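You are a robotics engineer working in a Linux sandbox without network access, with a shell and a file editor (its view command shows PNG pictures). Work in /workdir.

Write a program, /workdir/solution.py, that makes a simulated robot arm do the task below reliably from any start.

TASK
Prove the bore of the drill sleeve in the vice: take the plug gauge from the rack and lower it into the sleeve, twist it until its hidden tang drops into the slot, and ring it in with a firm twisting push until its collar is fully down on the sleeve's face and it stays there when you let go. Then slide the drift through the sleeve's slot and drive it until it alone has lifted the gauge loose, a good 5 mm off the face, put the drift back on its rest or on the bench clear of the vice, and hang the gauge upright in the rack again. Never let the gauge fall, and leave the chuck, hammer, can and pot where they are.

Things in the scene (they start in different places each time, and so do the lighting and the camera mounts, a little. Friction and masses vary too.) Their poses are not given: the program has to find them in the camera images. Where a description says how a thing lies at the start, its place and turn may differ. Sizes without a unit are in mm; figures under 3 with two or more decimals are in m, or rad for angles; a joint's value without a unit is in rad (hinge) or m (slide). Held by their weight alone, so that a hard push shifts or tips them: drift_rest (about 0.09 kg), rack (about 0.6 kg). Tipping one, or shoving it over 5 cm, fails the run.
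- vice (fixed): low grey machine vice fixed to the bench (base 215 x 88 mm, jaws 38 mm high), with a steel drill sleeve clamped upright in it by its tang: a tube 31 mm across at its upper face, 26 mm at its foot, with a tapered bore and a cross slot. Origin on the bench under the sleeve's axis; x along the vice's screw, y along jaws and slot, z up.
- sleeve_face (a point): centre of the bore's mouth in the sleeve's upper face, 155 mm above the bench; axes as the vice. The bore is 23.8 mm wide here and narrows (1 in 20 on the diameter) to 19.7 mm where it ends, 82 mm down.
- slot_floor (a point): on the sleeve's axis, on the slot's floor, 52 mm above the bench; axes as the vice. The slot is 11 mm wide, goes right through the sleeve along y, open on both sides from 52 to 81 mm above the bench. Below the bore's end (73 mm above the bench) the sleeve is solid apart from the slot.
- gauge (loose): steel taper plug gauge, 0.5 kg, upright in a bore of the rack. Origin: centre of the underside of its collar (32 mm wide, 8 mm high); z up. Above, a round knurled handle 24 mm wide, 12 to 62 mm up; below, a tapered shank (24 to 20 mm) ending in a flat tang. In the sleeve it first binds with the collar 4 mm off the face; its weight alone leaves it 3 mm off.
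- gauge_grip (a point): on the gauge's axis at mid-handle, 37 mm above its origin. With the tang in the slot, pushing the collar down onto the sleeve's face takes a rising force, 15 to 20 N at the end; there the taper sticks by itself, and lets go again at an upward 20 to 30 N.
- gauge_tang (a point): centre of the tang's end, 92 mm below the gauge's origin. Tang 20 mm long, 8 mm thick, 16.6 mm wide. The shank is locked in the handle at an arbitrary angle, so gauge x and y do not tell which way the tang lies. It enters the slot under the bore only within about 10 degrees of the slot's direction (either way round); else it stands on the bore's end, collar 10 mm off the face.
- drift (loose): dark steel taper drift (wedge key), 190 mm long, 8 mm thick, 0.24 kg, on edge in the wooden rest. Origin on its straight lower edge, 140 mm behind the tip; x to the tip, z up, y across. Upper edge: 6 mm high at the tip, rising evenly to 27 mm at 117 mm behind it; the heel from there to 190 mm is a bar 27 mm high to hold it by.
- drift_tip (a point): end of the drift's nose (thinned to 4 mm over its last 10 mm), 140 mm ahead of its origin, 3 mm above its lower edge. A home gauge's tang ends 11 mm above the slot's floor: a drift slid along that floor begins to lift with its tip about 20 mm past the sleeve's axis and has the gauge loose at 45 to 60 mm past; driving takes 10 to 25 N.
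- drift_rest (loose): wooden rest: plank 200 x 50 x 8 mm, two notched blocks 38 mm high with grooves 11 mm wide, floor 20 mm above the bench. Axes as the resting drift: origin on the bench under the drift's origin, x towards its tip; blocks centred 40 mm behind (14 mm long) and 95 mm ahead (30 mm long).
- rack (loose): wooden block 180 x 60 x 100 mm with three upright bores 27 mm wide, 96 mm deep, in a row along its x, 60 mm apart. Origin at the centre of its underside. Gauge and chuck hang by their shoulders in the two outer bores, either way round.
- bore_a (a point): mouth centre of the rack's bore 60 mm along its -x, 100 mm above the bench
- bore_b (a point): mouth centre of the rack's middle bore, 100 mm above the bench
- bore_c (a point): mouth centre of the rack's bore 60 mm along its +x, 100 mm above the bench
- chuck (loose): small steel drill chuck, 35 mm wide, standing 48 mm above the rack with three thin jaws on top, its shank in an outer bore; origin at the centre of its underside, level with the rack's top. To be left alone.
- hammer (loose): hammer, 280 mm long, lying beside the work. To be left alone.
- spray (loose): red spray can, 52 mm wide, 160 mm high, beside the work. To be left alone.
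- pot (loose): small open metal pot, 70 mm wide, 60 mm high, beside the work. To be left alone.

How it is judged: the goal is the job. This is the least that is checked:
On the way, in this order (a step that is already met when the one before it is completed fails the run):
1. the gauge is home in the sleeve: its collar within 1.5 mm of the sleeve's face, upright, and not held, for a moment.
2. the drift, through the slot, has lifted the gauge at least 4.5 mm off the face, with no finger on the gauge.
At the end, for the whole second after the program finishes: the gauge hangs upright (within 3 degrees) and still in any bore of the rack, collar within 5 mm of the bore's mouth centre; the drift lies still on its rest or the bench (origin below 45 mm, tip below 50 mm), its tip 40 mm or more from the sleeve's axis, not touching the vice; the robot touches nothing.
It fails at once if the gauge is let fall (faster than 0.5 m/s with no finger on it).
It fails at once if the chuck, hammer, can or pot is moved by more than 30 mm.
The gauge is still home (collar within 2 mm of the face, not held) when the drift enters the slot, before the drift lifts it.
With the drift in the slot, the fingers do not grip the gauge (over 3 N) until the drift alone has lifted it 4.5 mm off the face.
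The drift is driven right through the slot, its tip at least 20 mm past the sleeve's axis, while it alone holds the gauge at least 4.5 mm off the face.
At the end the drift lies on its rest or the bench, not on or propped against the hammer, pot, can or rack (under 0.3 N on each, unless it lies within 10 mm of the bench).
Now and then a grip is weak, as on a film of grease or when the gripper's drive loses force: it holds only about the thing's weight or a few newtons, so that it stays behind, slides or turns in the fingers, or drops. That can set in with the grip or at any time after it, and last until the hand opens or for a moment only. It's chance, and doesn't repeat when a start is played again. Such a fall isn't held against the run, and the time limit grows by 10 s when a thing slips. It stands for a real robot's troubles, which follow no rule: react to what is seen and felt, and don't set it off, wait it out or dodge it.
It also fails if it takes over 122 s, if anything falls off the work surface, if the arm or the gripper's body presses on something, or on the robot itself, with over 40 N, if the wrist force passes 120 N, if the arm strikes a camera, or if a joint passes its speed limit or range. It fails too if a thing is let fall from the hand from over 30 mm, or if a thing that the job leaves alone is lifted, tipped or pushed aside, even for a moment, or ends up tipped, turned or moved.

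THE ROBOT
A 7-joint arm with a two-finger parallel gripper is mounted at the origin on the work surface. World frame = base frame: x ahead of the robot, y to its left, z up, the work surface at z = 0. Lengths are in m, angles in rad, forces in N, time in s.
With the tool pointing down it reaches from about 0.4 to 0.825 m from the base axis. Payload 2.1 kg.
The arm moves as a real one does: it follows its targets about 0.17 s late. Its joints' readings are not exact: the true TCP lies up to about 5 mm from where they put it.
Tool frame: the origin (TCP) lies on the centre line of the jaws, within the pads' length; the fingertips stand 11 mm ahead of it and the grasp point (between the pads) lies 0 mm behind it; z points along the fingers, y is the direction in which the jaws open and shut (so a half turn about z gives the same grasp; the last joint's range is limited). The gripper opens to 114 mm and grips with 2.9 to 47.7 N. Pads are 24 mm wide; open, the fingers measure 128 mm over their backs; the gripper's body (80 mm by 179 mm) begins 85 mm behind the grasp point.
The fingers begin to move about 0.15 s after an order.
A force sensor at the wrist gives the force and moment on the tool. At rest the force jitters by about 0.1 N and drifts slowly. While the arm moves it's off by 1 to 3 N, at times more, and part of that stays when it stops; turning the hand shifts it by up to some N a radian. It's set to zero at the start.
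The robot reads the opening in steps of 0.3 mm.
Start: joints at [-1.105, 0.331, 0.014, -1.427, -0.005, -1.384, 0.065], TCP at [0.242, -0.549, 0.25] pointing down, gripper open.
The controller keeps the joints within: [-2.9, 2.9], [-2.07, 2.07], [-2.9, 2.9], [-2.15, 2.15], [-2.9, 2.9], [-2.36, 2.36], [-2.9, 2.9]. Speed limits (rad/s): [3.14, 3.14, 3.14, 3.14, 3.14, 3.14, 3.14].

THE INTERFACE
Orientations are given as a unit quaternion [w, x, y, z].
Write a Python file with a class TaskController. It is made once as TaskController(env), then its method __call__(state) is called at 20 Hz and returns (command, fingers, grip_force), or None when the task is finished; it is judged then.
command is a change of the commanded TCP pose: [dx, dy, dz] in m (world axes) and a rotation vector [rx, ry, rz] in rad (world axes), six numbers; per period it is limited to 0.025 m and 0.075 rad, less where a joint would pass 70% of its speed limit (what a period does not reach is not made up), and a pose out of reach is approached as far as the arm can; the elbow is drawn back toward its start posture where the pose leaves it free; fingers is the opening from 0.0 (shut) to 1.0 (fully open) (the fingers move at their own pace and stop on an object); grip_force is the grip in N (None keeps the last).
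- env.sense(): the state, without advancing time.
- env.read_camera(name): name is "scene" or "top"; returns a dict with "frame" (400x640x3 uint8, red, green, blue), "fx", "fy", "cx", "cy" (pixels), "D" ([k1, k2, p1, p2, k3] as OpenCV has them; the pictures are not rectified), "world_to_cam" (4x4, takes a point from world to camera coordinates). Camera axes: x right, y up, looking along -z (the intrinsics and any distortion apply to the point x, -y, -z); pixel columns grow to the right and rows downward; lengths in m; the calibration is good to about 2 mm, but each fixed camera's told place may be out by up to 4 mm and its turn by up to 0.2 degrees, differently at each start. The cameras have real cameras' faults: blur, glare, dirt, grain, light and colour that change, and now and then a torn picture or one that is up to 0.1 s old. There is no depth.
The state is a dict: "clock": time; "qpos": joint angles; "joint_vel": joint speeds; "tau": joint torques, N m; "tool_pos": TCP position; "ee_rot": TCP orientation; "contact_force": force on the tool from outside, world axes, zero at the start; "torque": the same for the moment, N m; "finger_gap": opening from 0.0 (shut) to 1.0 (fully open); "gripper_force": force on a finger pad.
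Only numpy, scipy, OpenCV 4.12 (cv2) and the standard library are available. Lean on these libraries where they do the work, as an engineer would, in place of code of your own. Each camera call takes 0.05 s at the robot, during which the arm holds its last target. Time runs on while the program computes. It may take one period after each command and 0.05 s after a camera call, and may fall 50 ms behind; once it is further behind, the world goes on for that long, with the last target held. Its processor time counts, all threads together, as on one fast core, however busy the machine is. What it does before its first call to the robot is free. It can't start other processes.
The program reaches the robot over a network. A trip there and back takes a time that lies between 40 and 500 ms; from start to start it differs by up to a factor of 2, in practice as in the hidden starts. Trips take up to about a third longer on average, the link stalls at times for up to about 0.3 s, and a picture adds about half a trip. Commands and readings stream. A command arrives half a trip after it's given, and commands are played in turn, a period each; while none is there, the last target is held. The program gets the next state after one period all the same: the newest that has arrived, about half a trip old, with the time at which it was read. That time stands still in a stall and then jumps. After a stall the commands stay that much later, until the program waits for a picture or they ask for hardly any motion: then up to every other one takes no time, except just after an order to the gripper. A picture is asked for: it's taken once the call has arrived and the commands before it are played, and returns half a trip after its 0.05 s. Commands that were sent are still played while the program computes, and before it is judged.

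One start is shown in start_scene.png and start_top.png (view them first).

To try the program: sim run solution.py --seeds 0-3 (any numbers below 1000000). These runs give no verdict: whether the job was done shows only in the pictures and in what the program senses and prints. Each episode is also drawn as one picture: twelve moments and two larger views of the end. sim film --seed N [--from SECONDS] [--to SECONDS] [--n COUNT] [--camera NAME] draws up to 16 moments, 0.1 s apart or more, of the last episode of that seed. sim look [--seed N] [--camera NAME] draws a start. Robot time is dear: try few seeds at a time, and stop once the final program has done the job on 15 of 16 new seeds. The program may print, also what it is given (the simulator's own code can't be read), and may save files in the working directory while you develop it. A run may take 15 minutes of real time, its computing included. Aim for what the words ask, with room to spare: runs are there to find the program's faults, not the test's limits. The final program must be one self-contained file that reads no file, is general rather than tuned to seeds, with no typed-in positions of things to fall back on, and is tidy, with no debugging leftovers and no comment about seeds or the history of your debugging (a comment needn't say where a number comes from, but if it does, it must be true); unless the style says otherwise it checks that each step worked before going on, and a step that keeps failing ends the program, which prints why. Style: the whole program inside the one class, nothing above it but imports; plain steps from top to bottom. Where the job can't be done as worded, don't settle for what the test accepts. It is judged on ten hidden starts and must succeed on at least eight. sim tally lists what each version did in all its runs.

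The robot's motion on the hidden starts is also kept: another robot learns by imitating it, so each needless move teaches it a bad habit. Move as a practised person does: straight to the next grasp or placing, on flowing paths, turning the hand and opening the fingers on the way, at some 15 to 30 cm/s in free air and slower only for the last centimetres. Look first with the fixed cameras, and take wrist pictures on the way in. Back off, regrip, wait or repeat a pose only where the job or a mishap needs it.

View /workdir/start_scene.png

View /workdir/start_top.png

```bash
cd /workdir; ls -la; sim --help; sim run --help; sim look --help; sim film --help; nproc; python3 -c "import cv2,scipy,numpy,sys;print(cv2.__version__,scipy.__version__,numpy.__version__,sys.version)"; pip list 2>/dev/null
```

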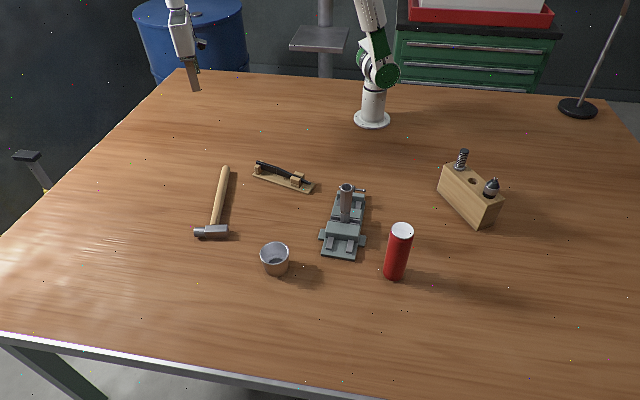

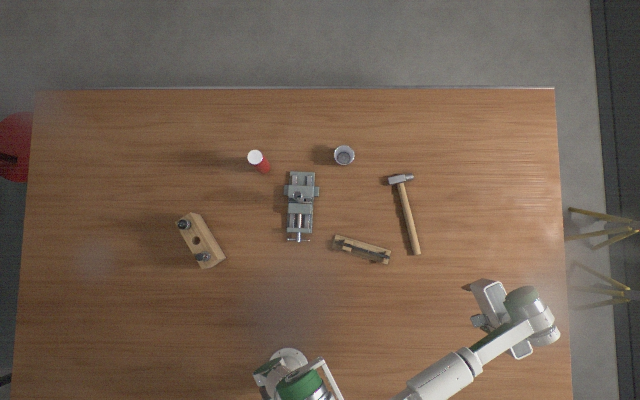

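```text
total 760
drwxr-xr-x  3 agent agent   4096 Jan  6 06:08 .
drwxr-xr-x 23 root  root    4096 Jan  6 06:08 ..
drwxr-xr-x  2 agent agent   4096 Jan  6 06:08 pics
-rw-r--r--  1 agent agent 362097 Jan  1  1970 start_scene.png
-rw-r--r--  1 agent agent 401160 Jan  1  1970 start_top.png
usage: sim [-h] {run,look,film,tally} ...

positional arguments:
  {run,look,film,tally}

options:
  -h, --help            show this help message and exit
usage: sim run [-h] [--seeds SEEDS] [--film] program

positional arguments:
  program

options:
  -h, --help     show this help message and exit
  --seeds SEEDS
  --film
usage: sim look [-h] [--seed SEED] [--camera CAMERA]

options:
  -h, --help       show this help message and exit
  --seed SEED
  --camera CAMERA
usage: sim film [-h] [--seed SEED] [--from START] [--to STOP] [--n N]
                [--camera CAMERA]

options:
  -h, --help       show this help message and exit
  --seed SEED
  --from START
  --to STOP
  --n N
  --camera CAMERA
4
4.12.0 1.16.1 2.3.5 3.13.15 (main, Aug  5 2026, 12:25:43) [GCC 15.3.0]
```

```bash
cd /workdir; ls pics; for s in 0 1 2; do sim look --seed $s; done; ls pics; sim tally
python3 -c "
import cv2
a=cv2.imread('start_scene.png')[130:300,180:520];b=cv2.imread('start_top.png')[130:290,150:450]
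cv2.imwrite('/tmp/a.png',cv2.resize(a,None,fx=5,fy=5,interpolation=cv2.INTER_CUBIC));cv2.imwrite('/tmp/b.png',cv2.resize(b,None,fx=5,fy=5,interpolation=cv2.INTER_CUBIC))"
```

View /tmp/a.png

View /tmp/b.png

```text
picture: /workdir/pics/look_1.png
picture: /workdir/pics/look_2.png
picture: /workdir/pics/look_3.png
look_1.png
look_2.png
look_3.png
no runs yet
```

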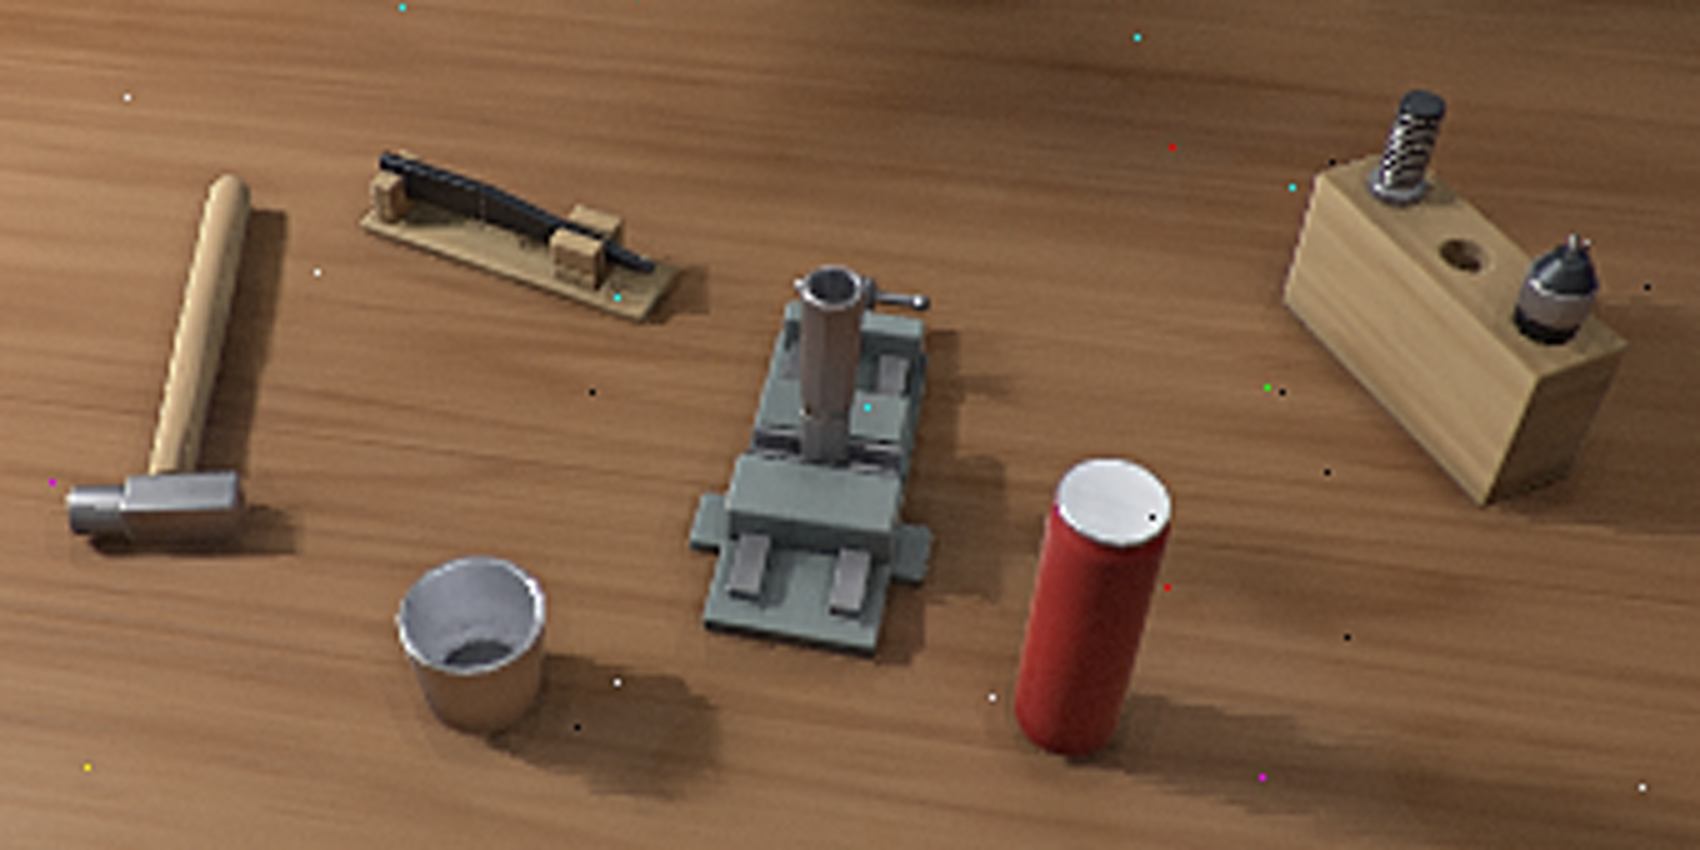

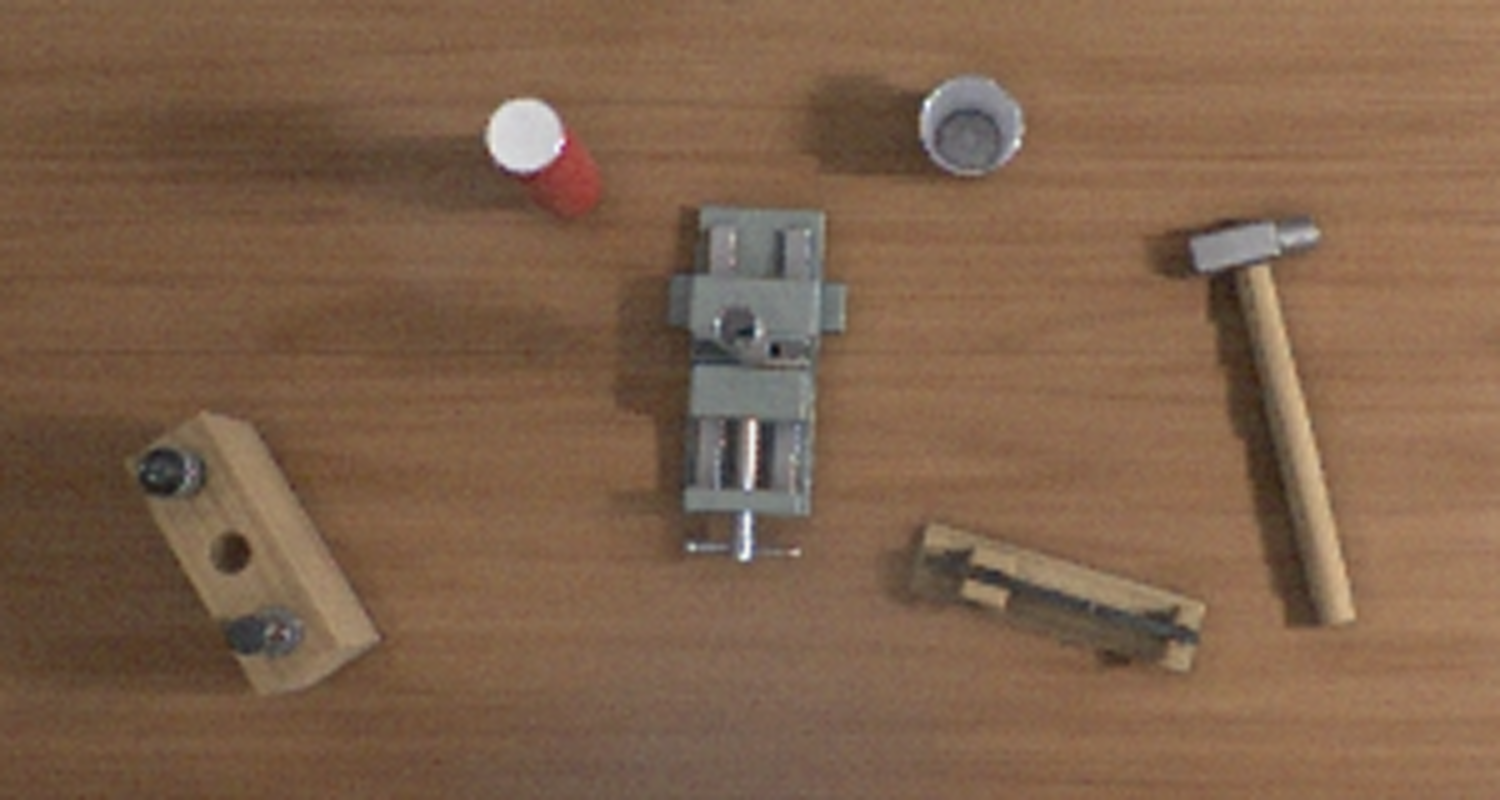

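View /workdir/pics/look_1.png

View /workdir/pics/look_2.png

```bash
cd /workdir; mkdir -p data; cat > grab.py <<'E'
import numpy as np, pickle, time, os
class TaskController:
    def __init__(self, env):
        self.env=env
    def __call__(self, s):
        d={'state':s,'scene':[],'top':[]}
        for i in range(3):
            for n in ('scene','top'):
                d[n].append(self.env.read_camera(n))
                print(n,self.env.sense()['clock'])
        k=len(os.listdir('/workdir/data'))
        pickle.dump(d,open('/workdir/data/g%03d_%d.pkl'%(k,int(d['top'][0]['frame'].sum())%10000),'wb'))
        print(s)
        for n in ('scene','top'): print({k:v for k,v in d[n][0].items() if k!='frame'})
        return None
E
time sim run grab.py --seeds 0; ls data
```

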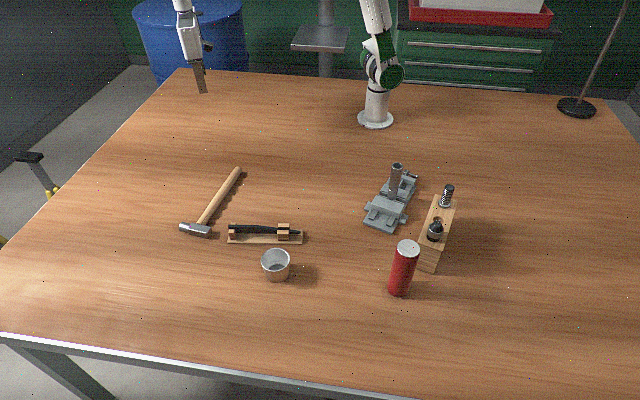

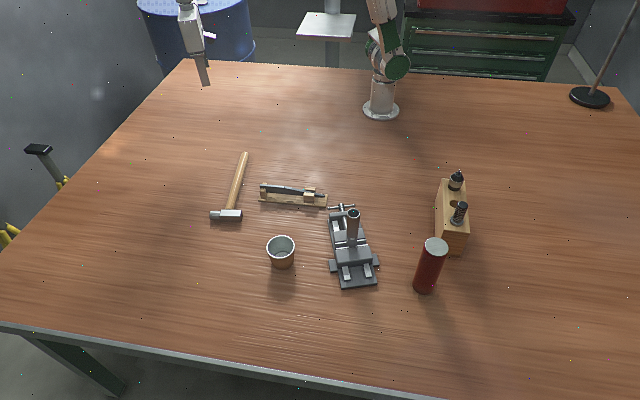

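```text
seed 0: ran (3.69 s)
  peaks (forces smoothed over 0.04 s; joint_speed as a share of its limit): {'wrist_N': 0.17, 'joint_speed': 0.0}
  printed:
    scene 0.2833
    top 0.6833
    scene 1.075
    top 1.475
    scene 1.875
    top 2.275
    {'clock': 0.0, 'qpos': array([-1.10603235e+00,  3.34728405e-01,  1.72974798e-02, -1.43148403e+00,
           -1.75593705e-04, -1.38361044e+00,  6.55236443e-02]), 'joint_vel': array([-0.00181961,  0.00340392, -0.00064414, -0.0042115 ,  0.00170774,
           -0.0002323 ,  0.0010028 ]), 'tau': array([  0.08375572, -19.31577266,  -0.91515174,  10.04163535,
            -0.37951215,  -0.34653833,   0.03097074]), 'tool_pos': array([ 0.24346589, -0.54675483,  0.24491864]), 'ee_rot': array([-0.00440647,  0.83777575, -0.54599217, -0.00221706]), 'contact_force': array([0., 0., 0.]), 'torque': array([-0.00298828, -0.00193293, -0.00449484]), 'gripper_force': 0.0, 'finger_gap': 1.0001761493746697}
    {'fx': 366.35, 'fy': 366.46, 'cx': 321.98, 'cy': 193.03, 'D': array([-0.0326 ,  0.03686, -0.00016, -0.00024, -0.01284]), 'world_to_cam': array([[-0.14755941,  0.98903563,  0.0058945 ,  0.20445085],
           [-0.68439683, -0.10640761,  0.72130326,  0.28284365],
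           [ 0.71402184,  0.1024009 ,  0.6925943 , -1.41547698],
           [ 0.        ,  0.        ,  0.        ,  1.        ]])}
    {'fx': 385.01666666666665, 'fy': 385.1333333333334, 'cx': 322.5444444444445, 'cy': 201.2722222222222, 'D': array([ 5.900e-03, -4.444e-02, -1.500e-04, -7.000e-05,  3.001e-02]), 'world_to_cam': array([[ 1.24715336e-02, -9.99922226e-01,  5.18482992e-05,
            -1.28758100e-01],
           [ 9.93218195e-01,  1.23939118e-02,  1.15602804e-01,
            -5.57709893e-01],
           [-1.15594456e-01, -1.39024758e-03,  9.93295520e-01,
            -1.28136576e+00],
           [ 0.00000000e+00,  0.00000000e+00,  0.00000000e+00,
             1.00000000e+00]])}
1 run
g000_8436.pkl

real	0m11.507s
user	0m0.033s
sys	0m0.005s
```

```bash
cd /workdir; cat > grab.py <<'E'
import numpy as np, pickle, time, os
class TaskController:
    def __init__(self, env):
        self.env=env
    def __call__(self, s):
        d={'state':s,'scene':[],'top':[]}
        for i in range(2):
            for n in ('scene','top'):
                d[n].append(self.env.read_camera(n))
        pickle.dump(d,open('/workdir/data/t%d.pkl'%(time.time()*1000),'wb'))
        print(np.round(s['qpos'],4),np.round(s['tool_pos'],4),self.env.sense()['clock'])
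        return None
E
mv data/g000* data/s000.pkl
for s in $(seq 1 19); do sim run grab.py --seeds $s | grep -v -e peaks -e printed -e '1 run' | tr '\n' ' '; echo; mv data/t*.pkl data/s$(printf %03d $s).pkl; done; ls pics
python3 -c "
import pickle,glob,cv2,numpy as np
D=[pickle.load(open(f,'rb')) for f in sorted(glob.glob('data/s*.pkl'))]
for n,sl in (('top',np.s_[100:320,120:480]),('scene',np.s_[110:330,160:520])):
  ims=[d[n][0]['frame'][sl][...,::-1] for d in D]
  cv2.imwrite('/tmp/%s.png'%n,np.vstack([np.hstack(ims[i:i+5]) for i in range(0,20,5)]))
for d in D:
  for n in ('scene','top'): print(np.linalg.inv(d[n][0]['world_to_cam'])[:3,3].round(3),d[n][0]['fx'],end=' ')
  print()
"
```

View /tmp/top.png

View /tmp/scene.png

```text
seed 1: ran (2.84 s)     [-1.1060e+00  3.3480e-01  1.7200e-02 -1.4315e+00 -2.0000e-04 -1.3835e+00       6.5500e-02] [ 0.2435 -0.5468  0.2449] 1.4333 
seed 2: ran (2.8 s, 0.07 s of it while the program computed)     [-1.1059e+00  3.3480e-01  1.7300e-02 -1.4315e+00 -2.0000e-04 -1.3835e+00       6.5500e-02] [ 0.2435 -0.5468  0.2449] 1.4 
seed 3: ran (3.07 s)     [-1.1060e+00  3.3480e-01  1.7200e-02 -1.4315e+00 -1.0000e-04 -1.3835e+00       6.5500e-02] [ 0.2435 -0.5468  0.2449] 1.6417 
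seed 4: ran (2.94 s)     [-1.1060e+00  3.3480e-01  1.7300e-02 -1.4315e+00 -2.0000e-04 -1.3835e+00       6.5400e-02] [ 0.2435 -0.5468  0.2449] 1.525 
seed 5: ran (2.61 s)     [-1.1060e+00  3.3470e-01  1.7300e-02 -1.4315e+00 -2.0000e-04 -1.3836e+00       6.5400e-02] [ 0.2435 -0.5467  0.2449] 1.2167 
seed 6: ran (2.48 s)     [-1.1060e+00  3.3470e-01  1.7300e-02 -1.4315e+00 -2.0000e-04 -1.3835e+00       6.5500e-02] [ 0.2434 -0.5468  0.2449] 1.0917 
seed 7: ran (2.62 s)     [-1.1060e+00  3.3480e-01  1.7200e-02 -1.4316e+00 -2.0000e-04 -1.3836e+00       6.5500e-02] [ 0.2434 -0.5467  0.2449] 1.225 
seed 8: ran (3.07 s)     [-1.1060e+00  3.3470e-01  1.7200e-02 -1.4315e+00 -1.0000e-04 -1.3835e+00       6.5500e-02] [ 0.2435 -0.5468  0.2449] 1.6333 
seed 9: ran (2.96 s)     [-1.1060e+00  3.3470e-01  1.7300e-02 -1.4314e+00 -2.0000e-04 -1.3835e+00       6.5500e-02] [ 0.2435 -0.5468  0.245 ] 1.5333 
seed 10: ran (3.12 s, 0.07 s of it while the program computed)     [-1.1060e+00  3.3480e-01  1.7300e-02 -1.4315e+00 -1.0000e-04 -1.3836e+00       6.5400e-02] [ 0.2435 -0.5468  0.2449] 1.6833 
seed 11: ran (2.68 s)     [-1.1060e+00  3.3470e-01  1.7200e-02 -1.4316e+00 -1.0000e-04 -1.3835e+00       6.5500e-02] [ 0.2435 -0.5467  0.2449] 1.2833 
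seed 12: ran (2.49 s)     [-1.1060e+00  3.3480e-01  1.7200e-02 -1.4315e+00 -1.0000e-04 -1.3835e+00       6.5500e-02] [ 0.2435 -0.5468  0.2449] 1.1083 
seed 13: ran (2.89 s)     [-1.1060e+00  3.3470e-01  1.7300e-02 -1.4315e+00 -2.0000e-04 -1.3836e+00       6.5500e-02] [ 0.2435 -0.5468  0.2449] 1.475 
seed 14: ran (2.53 s)     [-1.1060e+00  3.3480e-01  1.7200e-02 -1.4315e+00 -1.0000e-04 -1.3835e+00       6.5500e-02] [ 0.2434 -0.5468  0.2449] 1.15 
seed 15: ran (3.22 s)     [-1.1060e+00  3.3470e-01  1.7200e-02 -1.4315e+00 -2.0000e-04 -1.3835e+00       6.5500e-02] [ 0.2434 -0.5468  0.2449] 1.775 
seed 16: ran (2.68 s)     [-1.1060e+00  3.3480e-01  1.7300e-02 -1.4315e+00 -2.0000e-04 -1.3835e+00       6.5500e-02] [ 0.2435 -0.5468  0.2449] 1.2833 
seed 17: ran (3.16 s)     [-1.1060e+00  3.3480e-01  1.7200e-02 -1.4314e+00 -2.0000e-04 -1.3835e+00       6.5500e-02] [ 0.2435 -0.5468  0.2449] 1.725 
seed 18: ran (3.02 s)     [-1.1060e+00  3.3470e-01  1.7200e-02 -1.4315e+00 -2.0000e-04 -1.3835e+00       6.5500e-02] [ 0.2435 -0.5468  0.2449] 1.5917 
seed 19: ran (2.46 s)     [-1.1060e+00  3.3470e-01  1.7200e-02 -1.4315e+00 -2.0000e-04 -1.3836e+00       6.5500e-02] [ 0.2434 -0.5468  0.2449] 1.0833 
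look_1.png
look_2.png
look_3.png
[ 1.234 -0.027  0.775] 366.35 [ 0.407 -0.124  1.337] 385.01666666666665 
[ 1.218 -0.007  0.777] 366.35 [ 0.409 -0.104  1.321] 385.01666666666665 
[ 1.208 -0.003  0.772] 366.35 [ 0.405 -0.131  1.32 ] 385.01666666666665 
[ 1.224 -0.003  0.772] 366.35 [ 0.434 -0.135  1.353] 385.01666666666665 
[ 1.248 -0.012  0.765] 366.35 [ 0.426 -0.133  1.345] 385.01666666666665 
[ 1.246 -0.007  0.773] 366.35 [ 0.412 -0.124  1.352] 385.01666666666665 
[ 1.236e+00 -1.000e-03  7.800e-01] 366.35 [ 0.405 -0.12   1.318] 385.01666666666665 
[ 1.21  -0.022  0.752] 366.35 [ 0.395 -0.123  1.329] 385.01666666666665 
[1.233 0.011 0.77 ] 366.35 [ 0.408 -0.109  1.353] 385.01666666666665 
[ 1.207 -0.008  0.779] 366.35 [ 0.422 -0.13   1.337] 385.01666666666665 
[ 1.245 -0.016  0.753] 366.35 [ 0.404 -0.13   1.341] 385.01666666666665 
[ 1.217 -0.013  0.785] 366.35 [ 0.421 -0.122  1.354] 385.01666666666665 
[1.247e+00 1.000e-03 7.560e-01] 366.35 [ 0.418 -0.11   1.326] 385.01666666666665 
[1.208 0.004 0.753] 366.35 [ 0.432 -0.114  1.348] 385.01666666666665 
[1.209 0.01  0.789] 366.35 [ 0.438 -0.11   1.329] 385.01666666666665 
[ 1.217 -0.017  0.747] 366.35 [ 0.437 -0.135  1.346] 385.01666666666665 
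[1.22  0.004 0.764] 366.35 [ 0.397 -0.123  1.318] 385.01666666666665 
[ 1.216 -0.007  0.754] 366.35 [ 0.414 -0.096  1.349] 385.01666666666665 
[ 1.243 -0.007  0.781] 366.35 [ 0.439 -0.118  1.34 ] 385.01666666666665 
[ 1.245 -0.012  0.766] 366.35 [ 0.429 -0.123  1.344] 385.01666666666665
```

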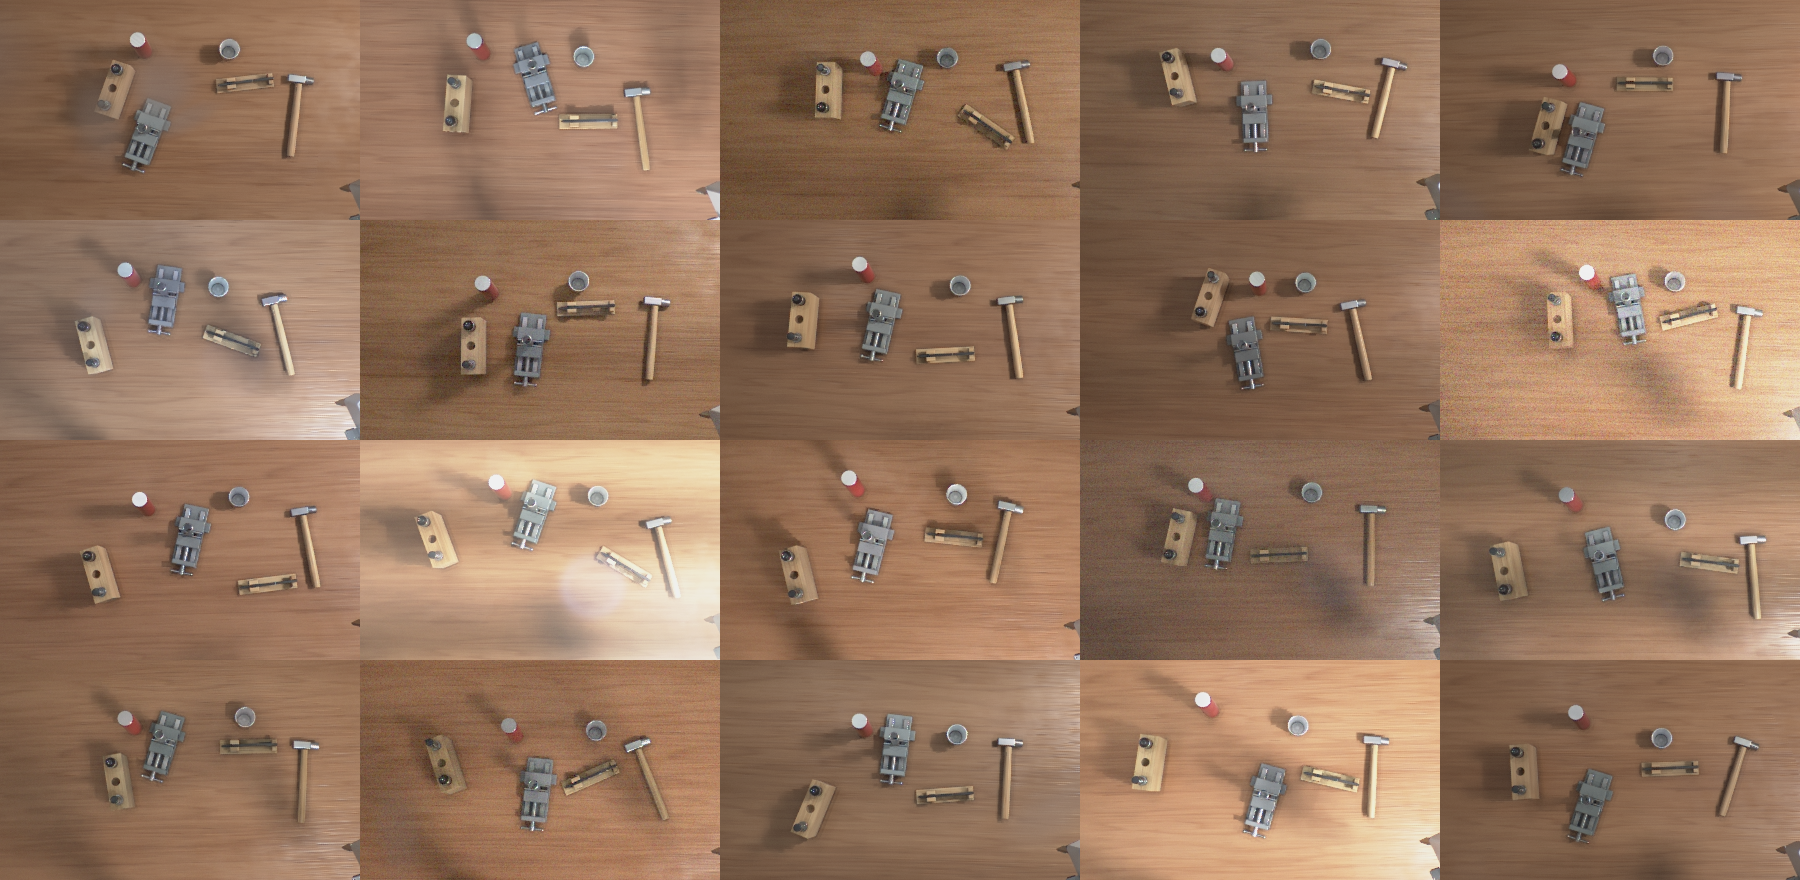

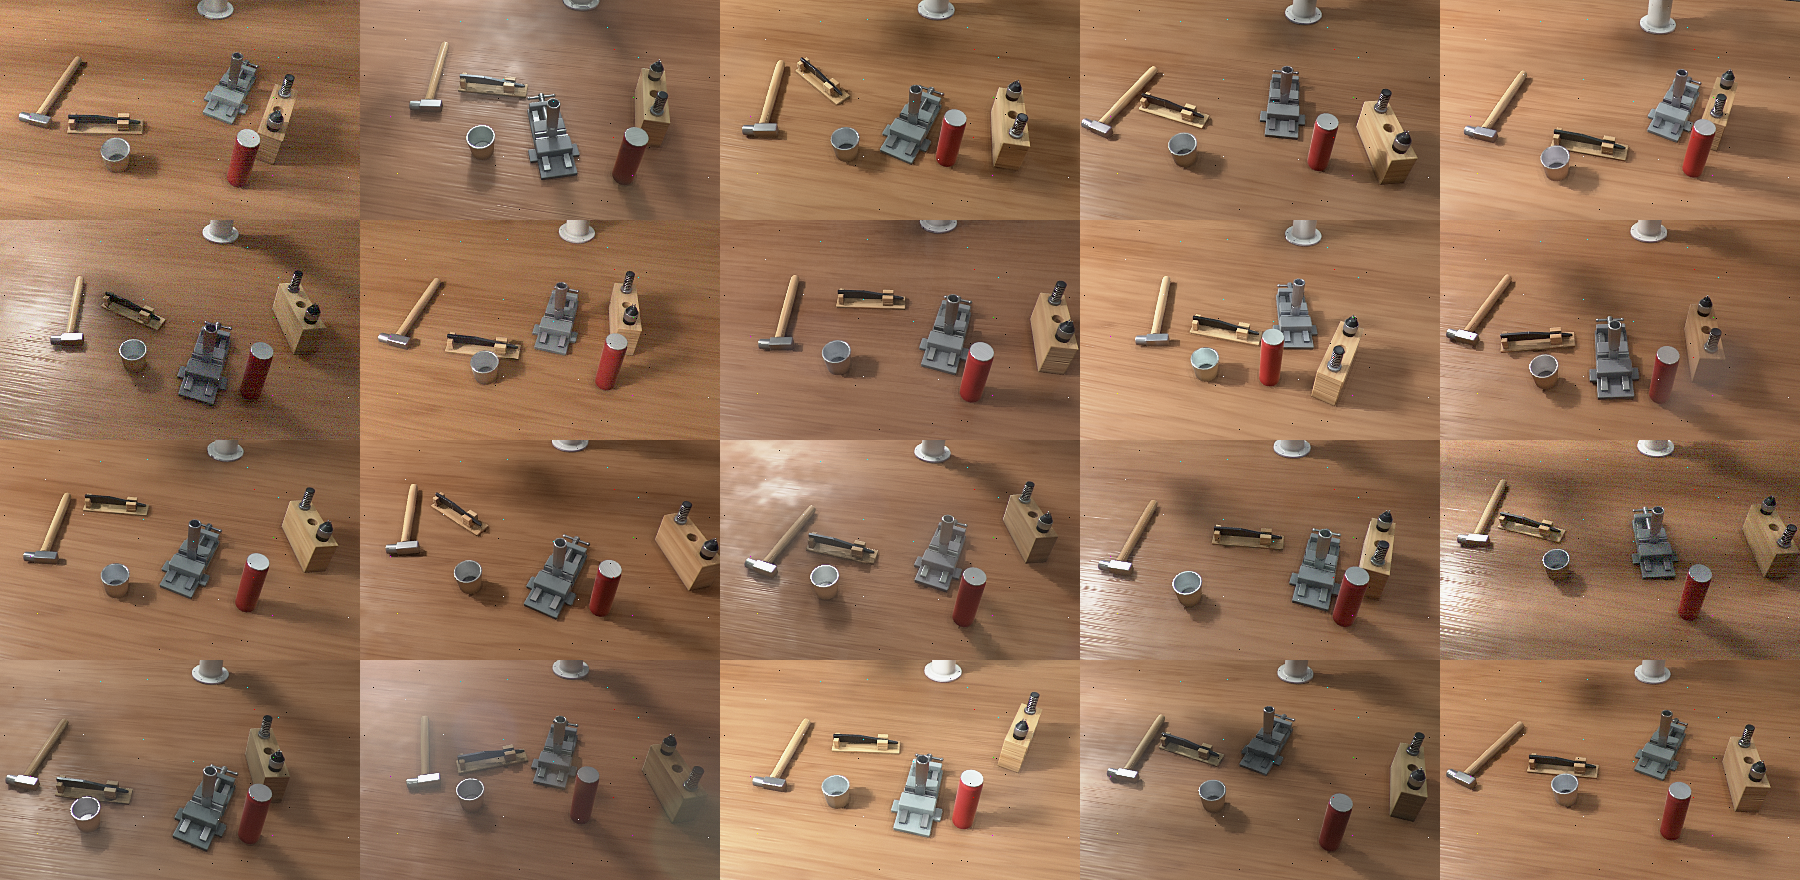

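```bash
cd /workdir; cat > util.py <<'E'
import pickle,glob,cv2,numpy as np
def load(): return [pickle.load(open(f,'rb')) for f in sorted(glob.glob('/workdir/data/s*.pkl'))]
def proj(c,P):
    P=np.asarray(P,float); T=c['world_to_cam']; q=P@T[:3,:3].T+T[:3,3]
    x=q[...,0]/-q[...,2]; y=q[...,1]/q[...,2]; k1,k2,p1,p2,k3=c['D']; r=x*x+y*y
    s=1+r*(k1+r*(k2+r*k3))
    return np.stack([c['fx']*(x*s+2*p1*x*y+p2*(r+2*x*x))+c['cx'],c['fy']*(y*s+p1*(r+2*y*y)+2*p2*x*y)+c['cy']],-1)
def rect(c,img,pose,z,xr,yr,res):
    X,Y=np.meshgrid(np.arange(xr[0],xr[1],res),np.arange(yr[1],yr[0],-res))
    co,si=np.cos(pose[2]),np.sin(pose[2])
    uv=proj(c,np.stack([pose[0]+co*X-si*Y,pose[1]+si*X+co*Y,X*0+z],-1)).astype(np.float32)
    return cv2.remap(img,uv[...,0],uv[...,1],cv2.INTER_CUBIC)
E
python3 -c "
from util import *
D=load()
rows=[]
for n,boxes in (('top',[(17,(320,330)),]),):pass
out=[]
for s in (17,1,10):
  r=[]
  for n in ('top','scene'):
    c=D[s][n][0]; im=np.mean([k['frame'] for k in D[s][n]],0).astype(np.uint8)
    P={17:(0.71,-0.0,0.04),1:(0.7,0.02,0.04),10:(0.66,0,0.04)}[s]
    u,v=proj(c,P).astype(int); r.append(cv2.resize(im[v-58:v+58,u-45:u+45,::-1],None,fx=7,fy=7,interpolation=cv2.INTER_CUBIC))
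  out.append(np.vstack(r))
cv2.imwrite('/tmp/a.png',np.hstack(out))
"
```

View /tmp/a.png

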